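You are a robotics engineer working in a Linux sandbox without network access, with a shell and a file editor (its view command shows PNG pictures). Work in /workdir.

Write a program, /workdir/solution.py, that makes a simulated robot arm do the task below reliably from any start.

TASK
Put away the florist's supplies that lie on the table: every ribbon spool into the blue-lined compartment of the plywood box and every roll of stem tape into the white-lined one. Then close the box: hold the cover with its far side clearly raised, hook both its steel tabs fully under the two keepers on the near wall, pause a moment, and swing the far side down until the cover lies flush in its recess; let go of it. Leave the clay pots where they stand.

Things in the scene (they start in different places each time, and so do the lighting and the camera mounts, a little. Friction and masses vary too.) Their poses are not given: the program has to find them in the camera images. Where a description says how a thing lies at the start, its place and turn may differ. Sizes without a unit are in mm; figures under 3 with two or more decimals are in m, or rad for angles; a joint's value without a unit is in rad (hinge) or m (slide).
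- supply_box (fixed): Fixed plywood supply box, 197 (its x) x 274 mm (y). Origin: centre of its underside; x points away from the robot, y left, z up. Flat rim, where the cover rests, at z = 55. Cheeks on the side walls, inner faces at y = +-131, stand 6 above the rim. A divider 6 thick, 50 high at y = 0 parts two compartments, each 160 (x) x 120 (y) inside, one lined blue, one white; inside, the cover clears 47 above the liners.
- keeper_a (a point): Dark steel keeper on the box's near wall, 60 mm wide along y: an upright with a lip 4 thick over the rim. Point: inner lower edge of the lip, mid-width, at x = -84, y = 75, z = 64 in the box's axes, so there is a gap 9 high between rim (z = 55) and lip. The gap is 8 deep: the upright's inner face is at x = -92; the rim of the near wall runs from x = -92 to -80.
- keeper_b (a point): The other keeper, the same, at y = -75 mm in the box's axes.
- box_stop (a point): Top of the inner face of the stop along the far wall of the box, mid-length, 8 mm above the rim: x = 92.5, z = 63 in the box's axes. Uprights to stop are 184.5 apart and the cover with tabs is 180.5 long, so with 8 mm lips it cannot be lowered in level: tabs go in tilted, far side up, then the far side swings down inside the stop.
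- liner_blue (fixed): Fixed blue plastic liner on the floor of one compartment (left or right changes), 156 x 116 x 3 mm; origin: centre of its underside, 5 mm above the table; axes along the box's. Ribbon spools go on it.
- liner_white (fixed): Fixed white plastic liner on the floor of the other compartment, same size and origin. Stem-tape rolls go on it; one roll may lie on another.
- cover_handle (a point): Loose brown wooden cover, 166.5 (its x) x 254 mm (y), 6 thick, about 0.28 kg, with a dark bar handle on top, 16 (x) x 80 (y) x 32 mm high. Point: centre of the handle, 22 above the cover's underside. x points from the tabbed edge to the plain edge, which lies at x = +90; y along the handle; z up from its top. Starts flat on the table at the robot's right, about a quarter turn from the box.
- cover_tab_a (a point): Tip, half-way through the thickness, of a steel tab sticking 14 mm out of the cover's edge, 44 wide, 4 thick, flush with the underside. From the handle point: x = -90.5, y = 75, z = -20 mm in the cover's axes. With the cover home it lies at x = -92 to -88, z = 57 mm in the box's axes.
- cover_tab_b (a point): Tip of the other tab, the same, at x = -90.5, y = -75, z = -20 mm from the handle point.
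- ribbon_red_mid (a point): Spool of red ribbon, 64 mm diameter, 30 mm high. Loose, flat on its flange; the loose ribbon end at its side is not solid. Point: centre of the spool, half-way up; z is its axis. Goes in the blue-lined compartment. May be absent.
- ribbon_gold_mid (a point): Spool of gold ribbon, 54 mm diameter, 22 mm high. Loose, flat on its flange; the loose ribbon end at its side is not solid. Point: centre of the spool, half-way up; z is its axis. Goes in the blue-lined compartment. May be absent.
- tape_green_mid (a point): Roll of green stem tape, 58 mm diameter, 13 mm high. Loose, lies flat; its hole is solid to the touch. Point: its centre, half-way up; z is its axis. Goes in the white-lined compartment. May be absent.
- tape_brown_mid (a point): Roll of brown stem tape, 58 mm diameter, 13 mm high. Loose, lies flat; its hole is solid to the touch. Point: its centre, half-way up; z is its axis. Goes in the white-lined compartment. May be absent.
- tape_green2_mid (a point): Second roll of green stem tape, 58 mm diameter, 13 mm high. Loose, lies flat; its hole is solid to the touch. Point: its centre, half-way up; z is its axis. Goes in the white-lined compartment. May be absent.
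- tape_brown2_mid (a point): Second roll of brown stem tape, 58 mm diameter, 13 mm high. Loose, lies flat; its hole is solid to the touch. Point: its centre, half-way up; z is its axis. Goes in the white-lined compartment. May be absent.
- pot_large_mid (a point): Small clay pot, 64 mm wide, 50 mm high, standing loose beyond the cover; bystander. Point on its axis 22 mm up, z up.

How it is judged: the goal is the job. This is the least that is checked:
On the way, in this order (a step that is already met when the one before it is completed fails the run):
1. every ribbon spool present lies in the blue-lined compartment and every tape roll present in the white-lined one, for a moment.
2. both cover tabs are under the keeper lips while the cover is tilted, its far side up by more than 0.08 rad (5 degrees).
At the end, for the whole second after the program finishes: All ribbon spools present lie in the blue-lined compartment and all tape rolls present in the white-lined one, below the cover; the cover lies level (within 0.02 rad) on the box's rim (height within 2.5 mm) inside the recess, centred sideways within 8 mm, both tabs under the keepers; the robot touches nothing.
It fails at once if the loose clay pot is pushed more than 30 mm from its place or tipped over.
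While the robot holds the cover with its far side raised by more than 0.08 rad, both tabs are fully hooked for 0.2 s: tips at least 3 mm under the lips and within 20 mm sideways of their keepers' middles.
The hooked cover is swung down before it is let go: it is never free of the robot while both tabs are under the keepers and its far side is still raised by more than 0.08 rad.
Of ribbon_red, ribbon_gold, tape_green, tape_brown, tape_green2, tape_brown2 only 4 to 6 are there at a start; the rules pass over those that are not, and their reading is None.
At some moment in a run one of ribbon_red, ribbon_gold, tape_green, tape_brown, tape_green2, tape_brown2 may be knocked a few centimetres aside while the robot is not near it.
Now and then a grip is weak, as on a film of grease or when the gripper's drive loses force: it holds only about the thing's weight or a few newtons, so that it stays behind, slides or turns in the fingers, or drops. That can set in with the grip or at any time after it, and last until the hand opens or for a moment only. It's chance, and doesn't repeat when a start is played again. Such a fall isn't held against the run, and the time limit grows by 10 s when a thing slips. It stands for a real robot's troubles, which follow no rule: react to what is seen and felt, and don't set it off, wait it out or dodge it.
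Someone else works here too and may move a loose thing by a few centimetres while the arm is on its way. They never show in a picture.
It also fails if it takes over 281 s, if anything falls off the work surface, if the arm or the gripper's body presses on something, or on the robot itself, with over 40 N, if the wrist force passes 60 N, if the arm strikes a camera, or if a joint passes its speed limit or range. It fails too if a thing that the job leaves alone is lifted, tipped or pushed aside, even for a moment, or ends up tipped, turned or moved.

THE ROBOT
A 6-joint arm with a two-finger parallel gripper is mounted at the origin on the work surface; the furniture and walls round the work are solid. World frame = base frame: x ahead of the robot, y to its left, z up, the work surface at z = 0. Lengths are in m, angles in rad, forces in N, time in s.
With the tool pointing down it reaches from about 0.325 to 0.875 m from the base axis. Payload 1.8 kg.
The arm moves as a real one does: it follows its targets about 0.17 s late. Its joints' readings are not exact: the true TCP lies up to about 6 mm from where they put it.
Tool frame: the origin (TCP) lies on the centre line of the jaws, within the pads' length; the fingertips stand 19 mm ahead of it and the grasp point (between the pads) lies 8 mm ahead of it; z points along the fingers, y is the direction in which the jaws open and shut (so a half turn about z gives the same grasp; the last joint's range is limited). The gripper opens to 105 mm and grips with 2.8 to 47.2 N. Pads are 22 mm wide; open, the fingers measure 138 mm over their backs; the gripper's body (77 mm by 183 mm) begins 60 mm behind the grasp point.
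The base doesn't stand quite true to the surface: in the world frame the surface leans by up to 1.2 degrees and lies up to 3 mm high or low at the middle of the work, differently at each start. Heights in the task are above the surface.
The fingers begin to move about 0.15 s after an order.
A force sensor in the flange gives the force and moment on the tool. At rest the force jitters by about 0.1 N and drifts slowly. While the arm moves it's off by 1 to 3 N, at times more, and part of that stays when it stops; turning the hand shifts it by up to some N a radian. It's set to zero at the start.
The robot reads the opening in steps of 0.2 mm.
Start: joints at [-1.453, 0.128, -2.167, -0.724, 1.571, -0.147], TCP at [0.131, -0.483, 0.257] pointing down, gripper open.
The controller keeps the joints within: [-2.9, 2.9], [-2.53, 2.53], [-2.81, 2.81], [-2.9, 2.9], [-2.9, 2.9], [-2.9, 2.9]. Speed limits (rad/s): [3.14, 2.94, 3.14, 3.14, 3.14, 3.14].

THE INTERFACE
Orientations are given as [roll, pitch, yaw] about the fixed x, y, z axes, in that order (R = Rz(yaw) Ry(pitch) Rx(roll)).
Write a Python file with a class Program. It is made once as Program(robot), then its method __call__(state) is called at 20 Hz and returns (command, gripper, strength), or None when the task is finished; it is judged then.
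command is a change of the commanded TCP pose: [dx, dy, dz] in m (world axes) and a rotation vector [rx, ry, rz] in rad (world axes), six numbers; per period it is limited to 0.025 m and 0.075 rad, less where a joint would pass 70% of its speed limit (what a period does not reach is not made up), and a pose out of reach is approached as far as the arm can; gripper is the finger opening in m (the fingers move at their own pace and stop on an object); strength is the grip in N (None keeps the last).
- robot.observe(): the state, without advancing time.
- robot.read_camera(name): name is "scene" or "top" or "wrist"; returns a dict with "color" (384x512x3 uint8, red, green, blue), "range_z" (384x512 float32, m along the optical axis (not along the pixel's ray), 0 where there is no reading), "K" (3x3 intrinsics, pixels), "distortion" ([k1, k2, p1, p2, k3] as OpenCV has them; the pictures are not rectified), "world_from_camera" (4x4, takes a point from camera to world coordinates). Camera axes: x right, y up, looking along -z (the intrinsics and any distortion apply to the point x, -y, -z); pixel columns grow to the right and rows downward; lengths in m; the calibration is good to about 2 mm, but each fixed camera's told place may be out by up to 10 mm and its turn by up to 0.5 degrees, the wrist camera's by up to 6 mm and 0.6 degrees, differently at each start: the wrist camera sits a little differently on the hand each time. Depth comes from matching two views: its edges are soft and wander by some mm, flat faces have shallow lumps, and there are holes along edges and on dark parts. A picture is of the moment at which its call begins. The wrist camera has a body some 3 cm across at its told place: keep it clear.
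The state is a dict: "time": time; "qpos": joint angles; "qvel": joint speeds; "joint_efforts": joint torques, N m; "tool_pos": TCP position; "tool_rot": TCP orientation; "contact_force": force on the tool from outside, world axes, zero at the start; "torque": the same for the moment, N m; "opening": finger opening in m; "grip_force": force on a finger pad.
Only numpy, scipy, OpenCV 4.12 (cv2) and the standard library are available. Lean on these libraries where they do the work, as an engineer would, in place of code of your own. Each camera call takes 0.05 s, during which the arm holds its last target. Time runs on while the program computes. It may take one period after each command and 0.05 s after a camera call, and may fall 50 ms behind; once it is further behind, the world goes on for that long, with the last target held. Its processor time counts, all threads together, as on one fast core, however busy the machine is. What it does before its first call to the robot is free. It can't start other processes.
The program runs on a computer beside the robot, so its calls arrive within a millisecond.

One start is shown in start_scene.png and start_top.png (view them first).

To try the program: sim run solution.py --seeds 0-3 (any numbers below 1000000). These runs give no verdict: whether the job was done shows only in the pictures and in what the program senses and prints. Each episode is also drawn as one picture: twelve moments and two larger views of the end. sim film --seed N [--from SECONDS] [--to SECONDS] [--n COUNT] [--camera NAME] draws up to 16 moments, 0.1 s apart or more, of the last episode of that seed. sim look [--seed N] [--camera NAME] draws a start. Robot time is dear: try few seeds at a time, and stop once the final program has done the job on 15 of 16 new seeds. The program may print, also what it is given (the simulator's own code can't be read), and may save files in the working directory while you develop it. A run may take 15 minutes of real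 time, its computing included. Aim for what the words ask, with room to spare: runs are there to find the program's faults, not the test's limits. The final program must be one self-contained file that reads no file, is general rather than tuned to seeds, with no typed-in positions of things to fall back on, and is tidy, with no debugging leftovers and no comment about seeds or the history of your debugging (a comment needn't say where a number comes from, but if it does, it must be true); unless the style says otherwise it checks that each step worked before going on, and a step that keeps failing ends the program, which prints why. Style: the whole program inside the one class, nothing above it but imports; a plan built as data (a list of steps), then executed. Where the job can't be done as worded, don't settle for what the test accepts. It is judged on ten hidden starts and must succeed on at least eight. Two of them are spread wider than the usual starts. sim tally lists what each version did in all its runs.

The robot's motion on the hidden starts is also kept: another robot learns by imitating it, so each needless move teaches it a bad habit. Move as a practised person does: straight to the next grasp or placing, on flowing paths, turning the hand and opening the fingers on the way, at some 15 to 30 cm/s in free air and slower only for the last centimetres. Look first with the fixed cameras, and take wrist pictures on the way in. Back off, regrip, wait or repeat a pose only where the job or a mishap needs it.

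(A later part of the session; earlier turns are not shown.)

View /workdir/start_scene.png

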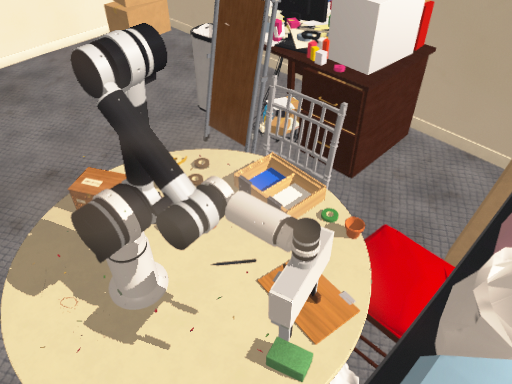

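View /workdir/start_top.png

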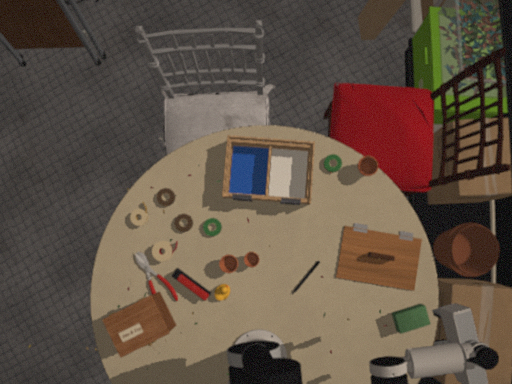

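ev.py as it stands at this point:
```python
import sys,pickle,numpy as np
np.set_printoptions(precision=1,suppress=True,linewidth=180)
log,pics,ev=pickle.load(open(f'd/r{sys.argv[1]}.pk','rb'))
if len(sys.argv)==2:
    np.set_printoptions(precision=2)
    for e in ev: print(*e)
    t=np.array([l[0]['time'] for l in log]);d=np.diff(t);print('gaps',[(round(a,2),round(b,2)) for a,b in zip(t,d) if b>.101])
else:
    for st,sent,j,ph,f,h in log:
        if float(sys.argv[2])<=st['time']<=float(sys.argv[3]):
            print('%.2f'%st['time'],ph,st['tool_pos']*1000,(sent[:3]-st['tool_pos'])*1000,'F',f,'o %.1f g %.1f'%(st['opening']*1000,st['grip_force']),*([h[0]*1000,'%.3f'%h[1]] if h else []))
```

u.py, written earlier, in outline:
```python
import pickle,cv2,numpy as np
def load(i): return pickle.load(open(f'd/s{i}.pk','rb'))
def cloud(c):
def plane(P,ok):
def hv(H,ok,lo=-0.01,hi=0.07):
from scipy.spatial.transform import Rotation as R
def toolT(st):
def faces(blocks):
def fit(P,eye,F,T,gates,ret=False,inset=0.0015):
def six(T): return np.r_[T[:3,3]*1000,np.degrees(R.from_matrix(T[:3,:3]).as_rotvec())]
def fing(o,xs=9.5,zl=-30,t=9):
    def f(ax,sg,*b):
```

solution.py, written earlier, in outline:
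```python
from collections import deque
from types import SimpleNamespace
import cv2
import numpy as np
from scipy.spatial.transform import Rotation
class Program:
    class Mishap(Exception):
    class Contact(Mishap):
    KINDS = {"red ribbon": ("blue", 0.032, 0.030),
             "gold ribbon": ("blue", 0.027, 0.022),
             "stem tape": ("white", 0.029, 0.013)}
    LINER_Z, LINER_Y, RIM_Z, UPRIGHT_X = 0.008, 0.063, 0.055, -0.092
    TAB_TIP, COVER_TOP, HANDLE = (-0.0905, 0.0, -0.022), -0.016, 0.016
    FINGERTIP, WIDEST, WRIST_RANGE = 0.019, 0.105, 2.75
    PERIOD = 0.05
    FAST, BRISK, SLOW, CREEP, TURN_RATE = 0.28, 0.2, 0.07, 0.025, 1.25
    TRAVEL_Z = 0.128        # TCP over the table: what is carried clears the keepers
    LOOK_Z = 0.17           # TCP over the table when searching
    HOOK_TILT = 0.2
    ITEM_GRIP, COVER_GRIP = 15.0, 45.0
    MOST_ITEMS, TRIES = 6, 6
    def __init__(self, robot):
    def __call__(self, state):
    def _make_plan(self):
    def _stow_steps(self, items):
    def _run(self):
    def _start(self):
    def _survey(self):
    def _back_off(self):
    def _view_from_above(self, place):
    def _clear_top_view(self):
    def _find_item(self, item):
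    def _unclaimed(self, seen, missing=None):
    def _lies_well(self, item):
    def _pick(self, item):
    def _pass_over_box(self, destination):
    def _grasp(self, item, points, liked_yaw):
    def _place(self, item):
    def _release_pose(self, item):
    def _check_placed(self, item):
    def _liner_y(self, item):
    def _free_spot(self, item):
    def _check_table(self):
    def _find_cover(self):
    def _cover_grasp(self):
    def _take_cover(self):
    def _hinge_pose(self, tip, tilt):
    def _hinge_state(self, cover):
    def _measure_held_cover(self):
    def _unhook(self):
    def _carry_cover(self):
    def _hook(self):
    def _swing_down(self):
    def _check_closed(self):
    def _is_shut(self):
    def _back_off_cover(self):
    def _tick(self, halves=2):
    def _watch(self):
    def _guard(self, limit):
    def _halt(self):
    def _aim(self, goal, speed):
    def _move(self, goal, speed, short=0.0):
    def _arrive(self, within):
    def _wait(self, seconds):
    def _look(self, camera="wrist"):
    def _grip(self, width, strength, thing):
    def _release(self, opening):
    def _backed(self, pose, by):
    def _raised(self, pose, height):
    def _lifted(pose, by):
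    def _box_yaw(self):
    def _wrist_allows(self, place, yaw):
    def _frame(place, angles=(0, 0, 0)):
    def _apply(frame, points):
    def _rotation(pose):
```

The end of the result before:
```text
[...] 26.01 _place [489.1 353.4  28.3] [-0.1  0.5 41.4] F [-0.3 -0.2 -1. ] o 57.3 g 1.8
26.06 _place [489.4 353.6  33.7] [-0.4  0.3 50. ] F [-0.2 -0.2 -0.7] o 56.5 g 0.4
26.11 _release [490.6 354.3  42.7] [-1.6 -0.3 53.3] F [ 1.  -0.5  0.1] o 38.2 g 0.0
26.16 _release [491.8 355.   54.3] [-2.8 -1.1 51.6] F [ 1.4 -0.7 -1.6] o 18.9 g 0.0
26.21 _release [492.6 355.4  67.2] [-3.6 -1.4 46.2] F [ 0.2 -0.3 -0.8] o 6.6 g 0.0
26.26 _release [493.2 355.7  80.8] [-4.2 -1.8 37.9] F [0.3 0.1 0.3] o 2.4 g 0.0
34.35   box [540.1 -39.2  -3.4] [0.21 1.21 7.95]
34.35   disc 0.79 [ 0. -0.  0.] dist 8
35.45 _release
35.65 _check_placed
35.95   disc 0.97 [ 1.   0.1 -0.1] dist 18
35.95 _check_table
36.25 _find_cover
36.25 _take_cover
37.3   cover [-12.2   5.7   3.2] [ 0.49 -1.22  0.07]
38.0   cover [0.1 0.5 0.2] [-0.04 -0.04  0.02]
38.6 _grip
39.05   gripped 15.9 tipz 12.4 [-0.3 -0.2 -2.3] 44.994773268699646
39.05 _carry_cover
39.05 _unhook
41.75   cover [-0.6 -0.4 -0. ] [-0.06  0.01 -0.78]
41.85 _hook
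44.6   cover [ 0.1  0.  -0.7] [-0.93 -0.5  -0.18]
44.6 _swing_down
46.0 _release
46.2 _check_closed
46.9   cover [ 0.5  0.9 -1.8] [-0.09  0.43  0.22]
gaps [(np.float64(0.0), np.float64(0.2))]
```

```bash
cd /workdir; python3 ev.py 1 41.7 46.3 | awk 'NR%2==0'; python3 - <<'E'
import pickle,cv2,numpy as np
r=[]
for s in (0,1):
    log,pics,ev=pickle.load(open(f'd/r{s}.pk','rb'))
    r.append(np.hstack([p[4]['color'][...,::-1] for p in pics[-4:]]))
cv2.imwrite('pics/w.png',np.vstack(r))
E
```

View /workdir/pics/w.png

```text
41.75 _unhook [544.7 -86.4 140.6] [21.  39.3 -2. ] F [-0.5 -0.8  0.3] o 15.9 g 45.0 [-83.1 -80.7  45.4] 0.154
41.90 _hook [556.2 -66.9 140.3] [15.2 30.1 -3. ] F [-0.4 -0.7 -0.2] o 15.9 g 45.0 [-72.8 -48.8  43.5] 0.175
42.00 _hook [563.4 -55.4 140.5] [ 8.3 21.1 -6.6] F [-0.2  0.   0.2] o 15.9 g 45.0 [-65.2 -29.4  42.7] 0.187
42.10 _hook [568.2 -46.3 139.2] [  1.1  11.7 -11. ] F [-0.5 -0.4  0. ] o 15.9 g 45.0 [-59.3 -15.1  40.9] 0.194
42.20 _hook [569.7 -42.3 136.2] [ -3.    7.5 -14.4] F [-0.5 -0.5 -0.3] o 15.9 g 45.0 [-57.1  -8.8  37.6] 0.198
42.30 _hook [571.3 -41.  133.1] [ -7.2   5.8 -17.2] F [ 0.3 -0.3 -0. ] o 15.9 g 45.0 [-54.9  -6.9  33.8] 0.206
42.40 _hook [570.  -39.7 126.7] [ -8.3   4.2 -15.6] F [-0.4 -0.7  0.2] o 15.9 g 45.0 [-55.8  -5.3  27.3] 0.207
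42.50 _hook [565.9 -38.3 118.5] [ -6.4   2.5 -11.2] F [ 0.1 -0.9 -0.6] o 15.9 g 45.0 [-59.8  -3.4  19.5] 0.201
42.60 _hook [562.7 -37.3 112.7] [-5.4  1.2 -8.3] F [-0.5 -0.  -0.5] o 15.9 g 45.0 [-62.8  -1.9  13.7] 0.200
42.70 _hook [560.1 -36.6 108.7] [-4.3  0.3 -6.4] F [ 0.2 -0.  -0.7] o 15.9 g 45.0 [-65.2  -0.8   9.7] 0.200
42.80 _hook [558.  -36.  105.8] [-3.1 -0.4 -4.5] F [0. 0. 0.] o 15.9 g 45.0 [-67.1   0.    6.8] 0.200
42.90 _hook [556.4 -35.6 103.8] [-2.6 -1.  -2.8] F [-0.3  0.8 -0.1] o 15.9 g 45.0 [-68.6   0.5   4.7] 0.200
43.00 _hook [555.2 -35.3 102.6] [-3.3 -1.6 -2. ] F [0.  0.4 0.2] o 15.9 g 45.0 [-69.7   0.8   3.5] 0.200
43.10 _hook [554.  -35.  102.1] [-4.6 -2.4 -1.9] F [-0.5  0.8  0.2] o 15.9 g 45.0 [-70.8   1.2   3. ] 0.200
43.20 _hook [552.3 -34.5 101.8] [-5.3 -3.4 -1.8] F [0. 1. 0.] o 15.9 g 45.0 [-72.5   1.7   2.6] 0.200
43.30 _hook [549.9 -35.2 101.3] [-5.3 -3.4 -1.3] F [0.  1.5 0.2] o 15.9 g 45.0 [-75.    1.5   2. ] 0.200
43.40 _hook [547.2 -36.7 100.6] [-5.1 -2.4 -0.6] F [-0.6  0.4  0.1] o 15.9 g 45.0 [-77.8   0.4   1.4] 0.199
43.50 _hook [544.5 -38.1  99.9] [-4.8 -1.6  0.2] F [0.2 0.6 0.4] o 15.9 g 45.0 [-80.7  -0.4   0.7] 0.198
43.60 _hook [541.8 -39.2  99.1] [-4.5 -0.9  1.3] F [0.  0.7 0.8] o 15.9 g 45.0 [-83.6  -1.    0. ] 0.197
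43.70 _hook [539.5 -39.9  98.8] [-4.2 -0.4  1.9] F [1.  0.6 3.6] o 15.9 g 45.0 [-85.9  -1.3  -0.4] 0.197
43.80 _hook [537.2 -40.4  98.8] [-3.3 -0.   2.1] F [0.9 0.6 2.9] o 15.9 g 45.0 [-88.4  -1.5  -0.4] 0.196
43.90 _hook [534.8 -40.6  99.4] [-2.2  0.   1.6] F [-0.2  0.1 -0.1] o 15.9 g 45.0 [-90.8  -1.3   0.2] 0.195
44.00 _hook [533.8 -40.8 100.7] [-2.4  0.   0.3] F [1.5 1.  0.2] o 15.9 g 45.0 [-91.8  -1.3   1.3] 0.198
44.10 _hook [533.1 -41.  101.8] [-3.   0.1 -0.8] F [3.9 1.1 0.5] o 15.9 g 45.0 [-92.3  -1.5   2.2] 0.201
44.20 _hook [532.6 -41.1 102.8] [ 0.2  0.  -0.5] F [ 8.4  2.  -0.1] o 15.9 g 45.0 [-92.7  -1.6   2.9] 0.204
44.30 _hook [532.6 -41.2 103.3] [ 0.2  0.1 -1. ] F [ 6.1  2.1 -1.1] o 15.9 g 45.0 [-92.7  -1.7   3.3] 0.205
44.40 _hook [532.6 -41.2 103.5] [ 0.2  0.1 -1.2] F [ 4.   1.7 -1.7] o 15.9 g 45.0 [-92.7  -1.7   3.5] 0.205
44.50 _hook [532.6 -41.2 103.6] [ 0.2  0.1 -1.3] F [ 3.9  1.6 -2.1] o 15.9 g 45.0 [-92.6  -1.7   3.6] 0.205
44.60 _swing_down [532.6 -41.2 103.6] [ 0.4  0.3 -1.5] F [ 3.7  1.9 -2.1] o 15.9 g 45.0 [-92.1  -1.8   2.2] 0.214
44.75 _swing_down [532.6 -41.3 103.6] [ 1.   0.7 -2.4] F [ 7.1  1.3 -0.7] o 15.9 g 45.0 [-92.1  -1.8   2.3] 0.213
44.85 _swing_down [532.6 -41.3 103.5] [ 1.9  1.3 -3.8] F [11.5  1.1  0.8] o 15.9 g 45.0 [-92.3  -1.8   2.5] 0.210
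44.95 _swing_down [533.1 -41.3 102.7] [ 2.4  1.9 -4.8] F [11.6  3.4  1.1] o 15.9 g 45.0 [-92.3  -1.7   2.6] 0.199
45.05 _swing_down [533.9 -41.6 101.4] [ 2.5  2.5 -5.4] F [11.5  4.   1. ] o 15.9 g 45.0 [-92.3  -1.8   2.6] 0.182
45.15 _swing_down [534.8 -42.6  99.8] [ 2.5  3.6 -5.9] F [11.1  4.6  0.6] o 15.9 g 45.0 [-92.5  -2.6   2.8] 0.162
45.25 _swing_down [535.7 -43.7  98.1] [ 2.3  4.8 -6.3] F [11.8  4.9  0.4] o 15.9 g 45.0 [-92.6  -3.8   2.8] 0.142
45.35 _swing_down [536.6 -43.7  96. ] [ 2.2  4.9 -6.3] F [12.2  4.9  1. ] o 15.9 g 45.0 [-92.5  -4.    2.6] 0.121
45.45 _swing_down [537.5 -43.7  93.9] [ 2.   5.  -6.4] F [11.8  4.1  1.1] o 15.9 g 45.0 [-92.5  -4.1   2.4] 0.099
45.55 _swing_down [538.3 -43.7  91.8] [ 1.9  5.1 -6.5] F [11.8  3.9  1.4] o 15.9 g 45.0 [-92.5  -4.2   2.1] 0.078
45.65 _swing_down [539.  -43.7  89.7] [ 1.7  5.2 -6. ] F [11.7  3.8  1.6] o 15.9 g 45.0 [-92.5  -4.2   1.9] 0.057
45.75 _swing_down [539.7 -43.7  87.7] [ 1.3  5.3 -4.9] F [11.5  2.8  1.8] o 15.9 g 45.0 [-92.5  -4.4   1.7] 0.037
45.85 _swing_down [540.2 -43.8  86.1] [ 0.8  5.3 -3.4] F [10.9  2.8  1.5] o 15.9 g 45.0 [-92.5  -4.5   1.5] 0.021
45.95 _swing_down [540.5 -43.8  85.1] [ 0.5  5.4 -2.5] F [11.   2.1  1.6] o 15.9 g 45.0 [-92.5  -4.6   1.4] 0.012
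46.05 _release [540.6 -43.8  84.7] [ 0.4  5.4 -2.1] F [11.   2.5  1.7] o 15.9 g 45.0
46.15 _release [540.6 -43.9  84.6] [ 0.4  5.4 -2. ] F [11.3  2.5  1.3] o 15.9 g 45.0
46.25 _check_closed [539.1 -44.1  83.3] [1.9 5.7 3.5] F [-0.3 -0.3  0.6] o 27.5 g 0.0
```

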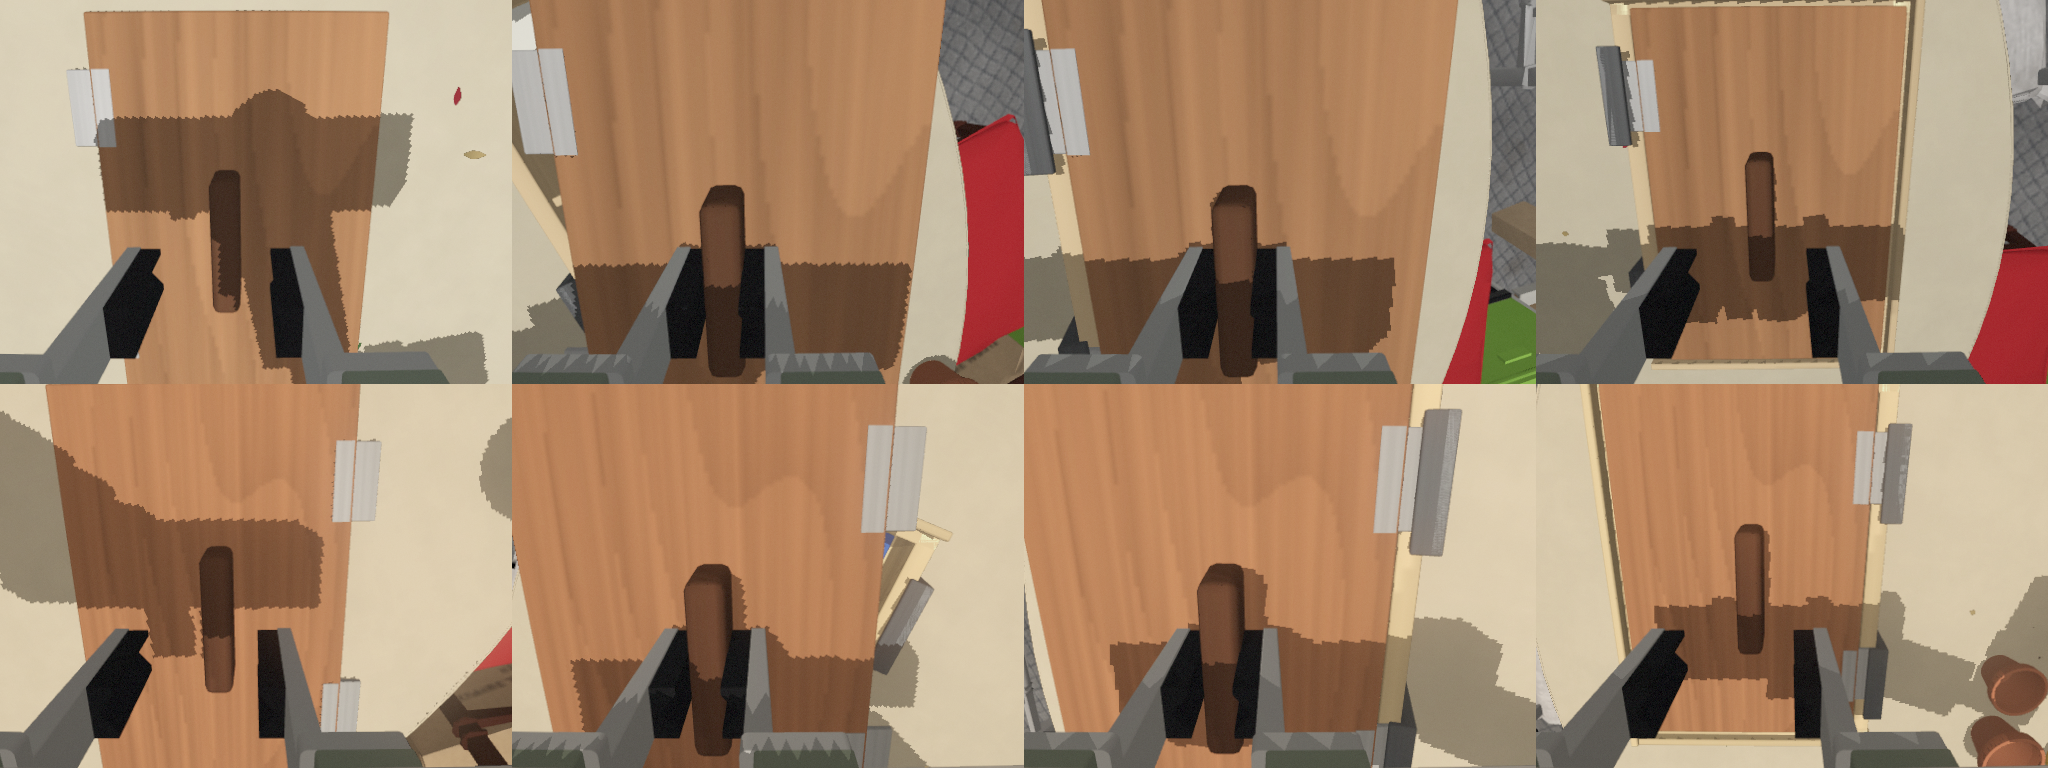

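```bash
cd /workdir; cat > t3.py <<'E'
from u import *
import sys
from solution import Program
class Fake:
    def read_camera(s,n): return s.c[n]
ims=[]
for e in sys.argv[1:]:
    log,pics,ev=pickle.load(open(f'd/r{e}.pk','rb'));f=Fake();f.c={'top':pics[1][4],'wrist':pics[0][4]}
    p=Program(f);p.state=pics[0][3];p._start();p._survey();row=[]
    for t,ph,n,st,c in pics[3:]:
        if n!='wrist':continue
        p.state=st;f.c['wrist']=c;p.jaws=st['opening'];v=p._picture('wrist')
        if ph=='_pick' and st['tool_pos'][2]>.11: p._calibrate(v)
        if ph=='_take_cover': p._locate_cover(v);print('  take',six(p.cover))
        if ph=='_take_cover': tl=v.tool
        if st['opening']<.02:
            g=np.linalg.inv(p._frame((0,0,.007),(np.pi,0,np.pi/2 if st['tool_rot'][2]>0 else -np.pi/2)))
            C=p._fit_cover(v,v.tool@g,(0.02, 0.01, 0.004, 0.002, 0.002));print(e,ph,six(np.linalg.inv(v.tool@g)@C))
            H=p._heights(v,C)+.016;row.append(hv(np.nan_to_num(H),np.isfinite(H),-.003,.003))
    print(np.array(p.mount_fixes).std(0)*[1000,1000,1000,57,57,57],len(p.mount_fixes))
    ims+=row[:2]
cv2.imwrite('pics/w.png',np.hstack(ims[:4]))
E
python3 t3.py 0 1
```

View /workdir/pics/w.png

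```text
  take [ 372.4  -342.     19.28    0.35    1.23 -152.09]
  take [ 371.6  -340.43   19.39    0.15    1.14 -152.09]
0 _unhook [-1.2  -0.39 -1.65 -0.17  0.01  0.47]
0 _hook [-1.02 -0.34 -1.65 -0.12 -0.16  0.52]
[0.06 0.08 0.07 0.07 0.09 0.02] 7
  take [ 391.38 -340.86   21.75    1.73   -0.19  162.54]
  take [ 391.17 -341.32   21.93    1.78   -0.26  162.57]
1 _unhook [-0.25 -1.28 -1.41  0.03 -0.05 -0.82]
1 _hook [-0.46 -0.97 -2.08 -0.9  -0.54 -0.78]
[0.08 0.15 0.05 0.04 0.12 0.03] 7
```

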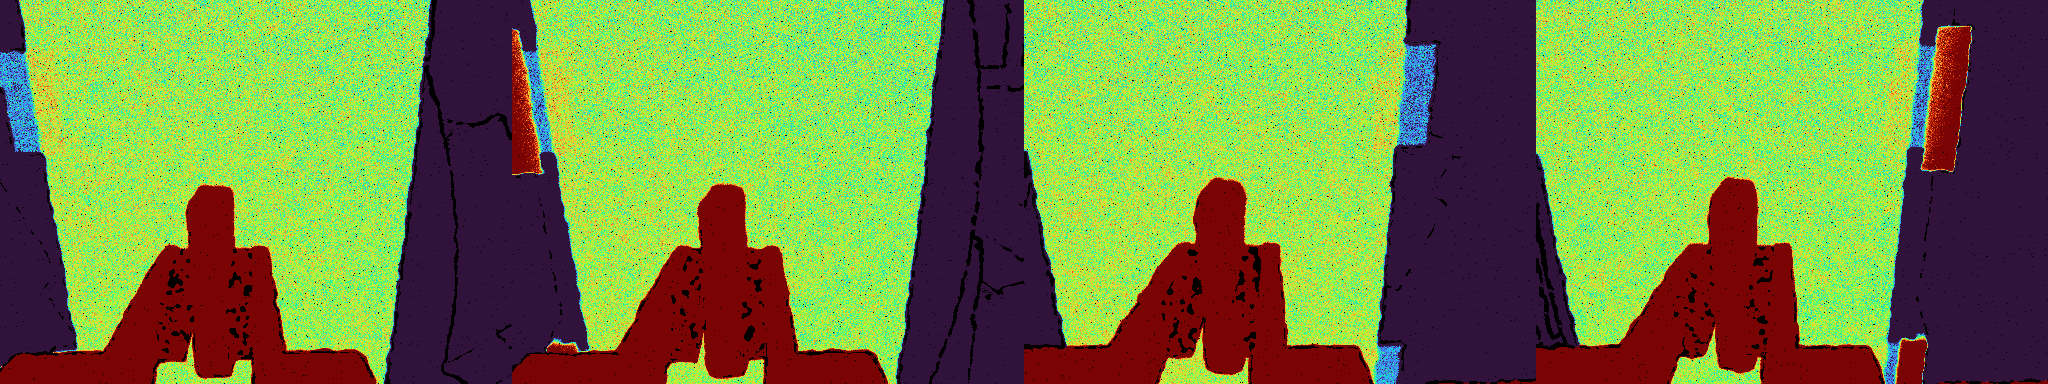

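```bash
cd /workdir; cat > t4.py <<'E'
from u import *
import sys
from solution import Program
class Fake:
    def read_camera(s,n): return s.c[n]
ims=[]
for e in sys.argv[1:]:
    log,pics,ev=pickle.load(open(f'd/r{e}.pk','rb'));f=Fake();f.c={'top':pics[1][4],'wrist':pics[0][4]}
    p=Program(f);p.state=pics[0][3];p._start();p._survey();row=[]
    reg=p._register
    def spy(P,N,F,*a):
        global last
        r=reg(P,N,F,*a);last=(P,r[2],r[0]);return r
    p._register=spy
    for t,ph,n,st,c in pics[3:]:
        if n!='wrist':continue
        p.state=st;f.c['wrist']=c;p.jaws=st['opening'];v=p._picture('wrist');C=None
        if ph=='_pick' and st['tool_pos'][2]>.11: p._calibrate(v)
        if ph=='_take_cover': p._locate_cover(v);C=p.cover
        if st['opening']<.02:
            g=np.linalg.inv(p._frame((0,0,.007),(np.pi,0,np.pi/2 if st['tool_rot'][2]>0 else -np.pi/2)))
            C=v.tool@g;p._fit_cover(v,v.tool@g,(0.02, 0.01, 0.004, 0.002, 0.002))
        if C is not None:
            Q=p._apply(np.linalg.inv(C),last[0])*1000;print(e,ph)
            for k,F in enumerate(p.cover_faces):
                m=last[1]==k;ax=int(F[0])
                if ax<2 and m.sum()>6:
                    co=np.polyfit(Q[m,1-ax]-Q[m,1-ax].mean(),Q[m,ax],1);print('    ',F[:2],F[2+2*ax]*1000,'at %.0f'%Q[m,1-ax].mean(),m.sum(),'err %.2f slope %.2f'%(co[1]-F[2+2*ax]*1000,co[0]*57.3))
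E
python3 t4.py 0 1
```

```text
0 _take_cover
     [0. 1.] 90.0 at -9 295 err -0.25 slope 0.05
     [ 0. -1.] -76.5 at -1 130 err 1.03 slope 0.14
     [ 0. -1.] -63.5 at 65 32 err -0.19 slope 0.68
     [1. 1.] 53.0 at -69 13 err -1.10 slope -0.77
     [ 1. -1.] -127.0 at -3 139 err 0.14 slope -0.16
     [ 0. -1.] -76.5 at -112 33 err 0.97 slope 0.42
     [ 0. -1.] -63.5 at -76 55 err -0.39 slope 0.74
     [ 1. -1.] -53.0 at -69 13 err -0.31 slope 5.05
     [1. 1.] -97.0 at -70 15 err -0.86 slope 0.74
0 _take_cover
     [0. 1.] 90.0 at 20 269 err 0.00 slope 0.02
     [ 0. -1.] -76.5 at 11 7 err 1.69 slope -0.00
     [1. 1.] 127.0 at 8 202 err -0.05 slope 0.00
     [ 0. -1.] -63.5 at 76 56 err -0.11 slope -0.00
     [1. 1.] 53.0 at -68 12 err 0.33 slope -0.03
     [ 1. -1.] 97.0 at -68 11 err 1.17 slope 0.31
     [ 0. -1.] -76.5 at -108 19 err 1.69 slope -0.00
0 _unhook
     [0. 1.] 90.0 at 20 249 err -1.60 slope -0.37
     [ 0. -1.] -76.5 at -8 75 err 0.68 slope -0.50
     [ 0. -1.] -63.5 at 74 56 err -1.70 slope -0.00
     [1. 1.] 53.0 at -70 11 err -1.42 slope -0.01
     [ 1. -1.] 97.0 at -70 11 err -0.59 slope 0.28
0 _hook
     [0. 1.] 90.0 at 19 246 err -1.49 slope -0.18
     [ 0. -1.] -76.5 at -16 85 err 0.26 slope 0.57
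     [ 0. -1.] -76.5 at 104 11 err 0.11 slope -0.13
     [ 0. -1.] -63.5 at 74 56 err -1.70 slope 0.00
     [1. 1.] 53.0 at -70 12 err -1.42 slope -0.01
     [ 1. -1.] 97.0 at -70 12 err -0.59 slope 0.24
1 _take_cover
     [0. 1.] 90.0 at -21 261 err -0.16 slope -0.00
     [ 0. -1.] -76.5 at -0 130 err 1.20 slope -0.64
     [ 0. -1.] -63.5 at 65 31 err -1.01 slope -0.03
     [1. 1.] 53.0 at -70 13 err 0.00 slope -0.02
     [ 1. -1.] -127.0 at 7 204 err 0.00 slope -0.02
     [ 0. -1.] -76.5 at -113 34 err 1.53 slope -0.02
     [ 0. -1.] -63.5 at -75 55 err -0.27 slope -0.08
     [ 1. -1.] -53.0 at -69 11 err 0.43 slope 0.18
     [1. 1.] -97.0 at -69 13 err -0.34 slope 1.58
1 _take_cover
     [0. 1.] 90.0 at -28 221 err -0.23 slope -0.16
     [ 0. -1.] -76.5 at -0 129 err 0.82 slope 0.03
     [ 0. -1.] -63.5 at 61 20 err -0.95 slope -0.10
     [1. 1.] 53.0 at -70 13 err -0.27 slope -0.06
     [ 0. -1.] -76.5 at -110 29 err 1.56 slope 0.04
     [ 0. -1.] -63.5 at -75 55 err -1.02 slope 0.03
     [ 1. -1.] -53.0 at -69 12 err 0.16 slope 0.21
     [1. 1.] -97.0 at -69 12 err 0.13 slope -0.04
1 _unhook
     [0. 1.] 90.0 at 3 120 err -1.18 slope 0.44
     [ 0. -1.] -76.5 at 5 122 err 0.90 slope 0.25
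     [ 0. -1.] -63.5 at -75 59 err -1.42 slope 0.25
     [ 1. -1.] -53.0 at -70 11 err -0.18 slope 0.07
     [1. 1.] -97.0 at -70 11 err -0.21 slope -0.23
1 _hook
     [0. 1.] 90.0 at 5 122 err -0.97 slope 0.90
     [ 0. -1.] -76.5 at 0 132 err 0.34 slope 0.57
     [ 0. -1.] -76.5 at -103 15 err -0.44 slope 5.48
     [ 0. -1.] -63.5 at -75 55 err -1.70 slope 0.01
     [ 1. -1.] -53.0 at -70 13 err -0.18 slope 0.01
     [1. 1.] -97.0 at -70 12 err -0.20 slope -0.26
```

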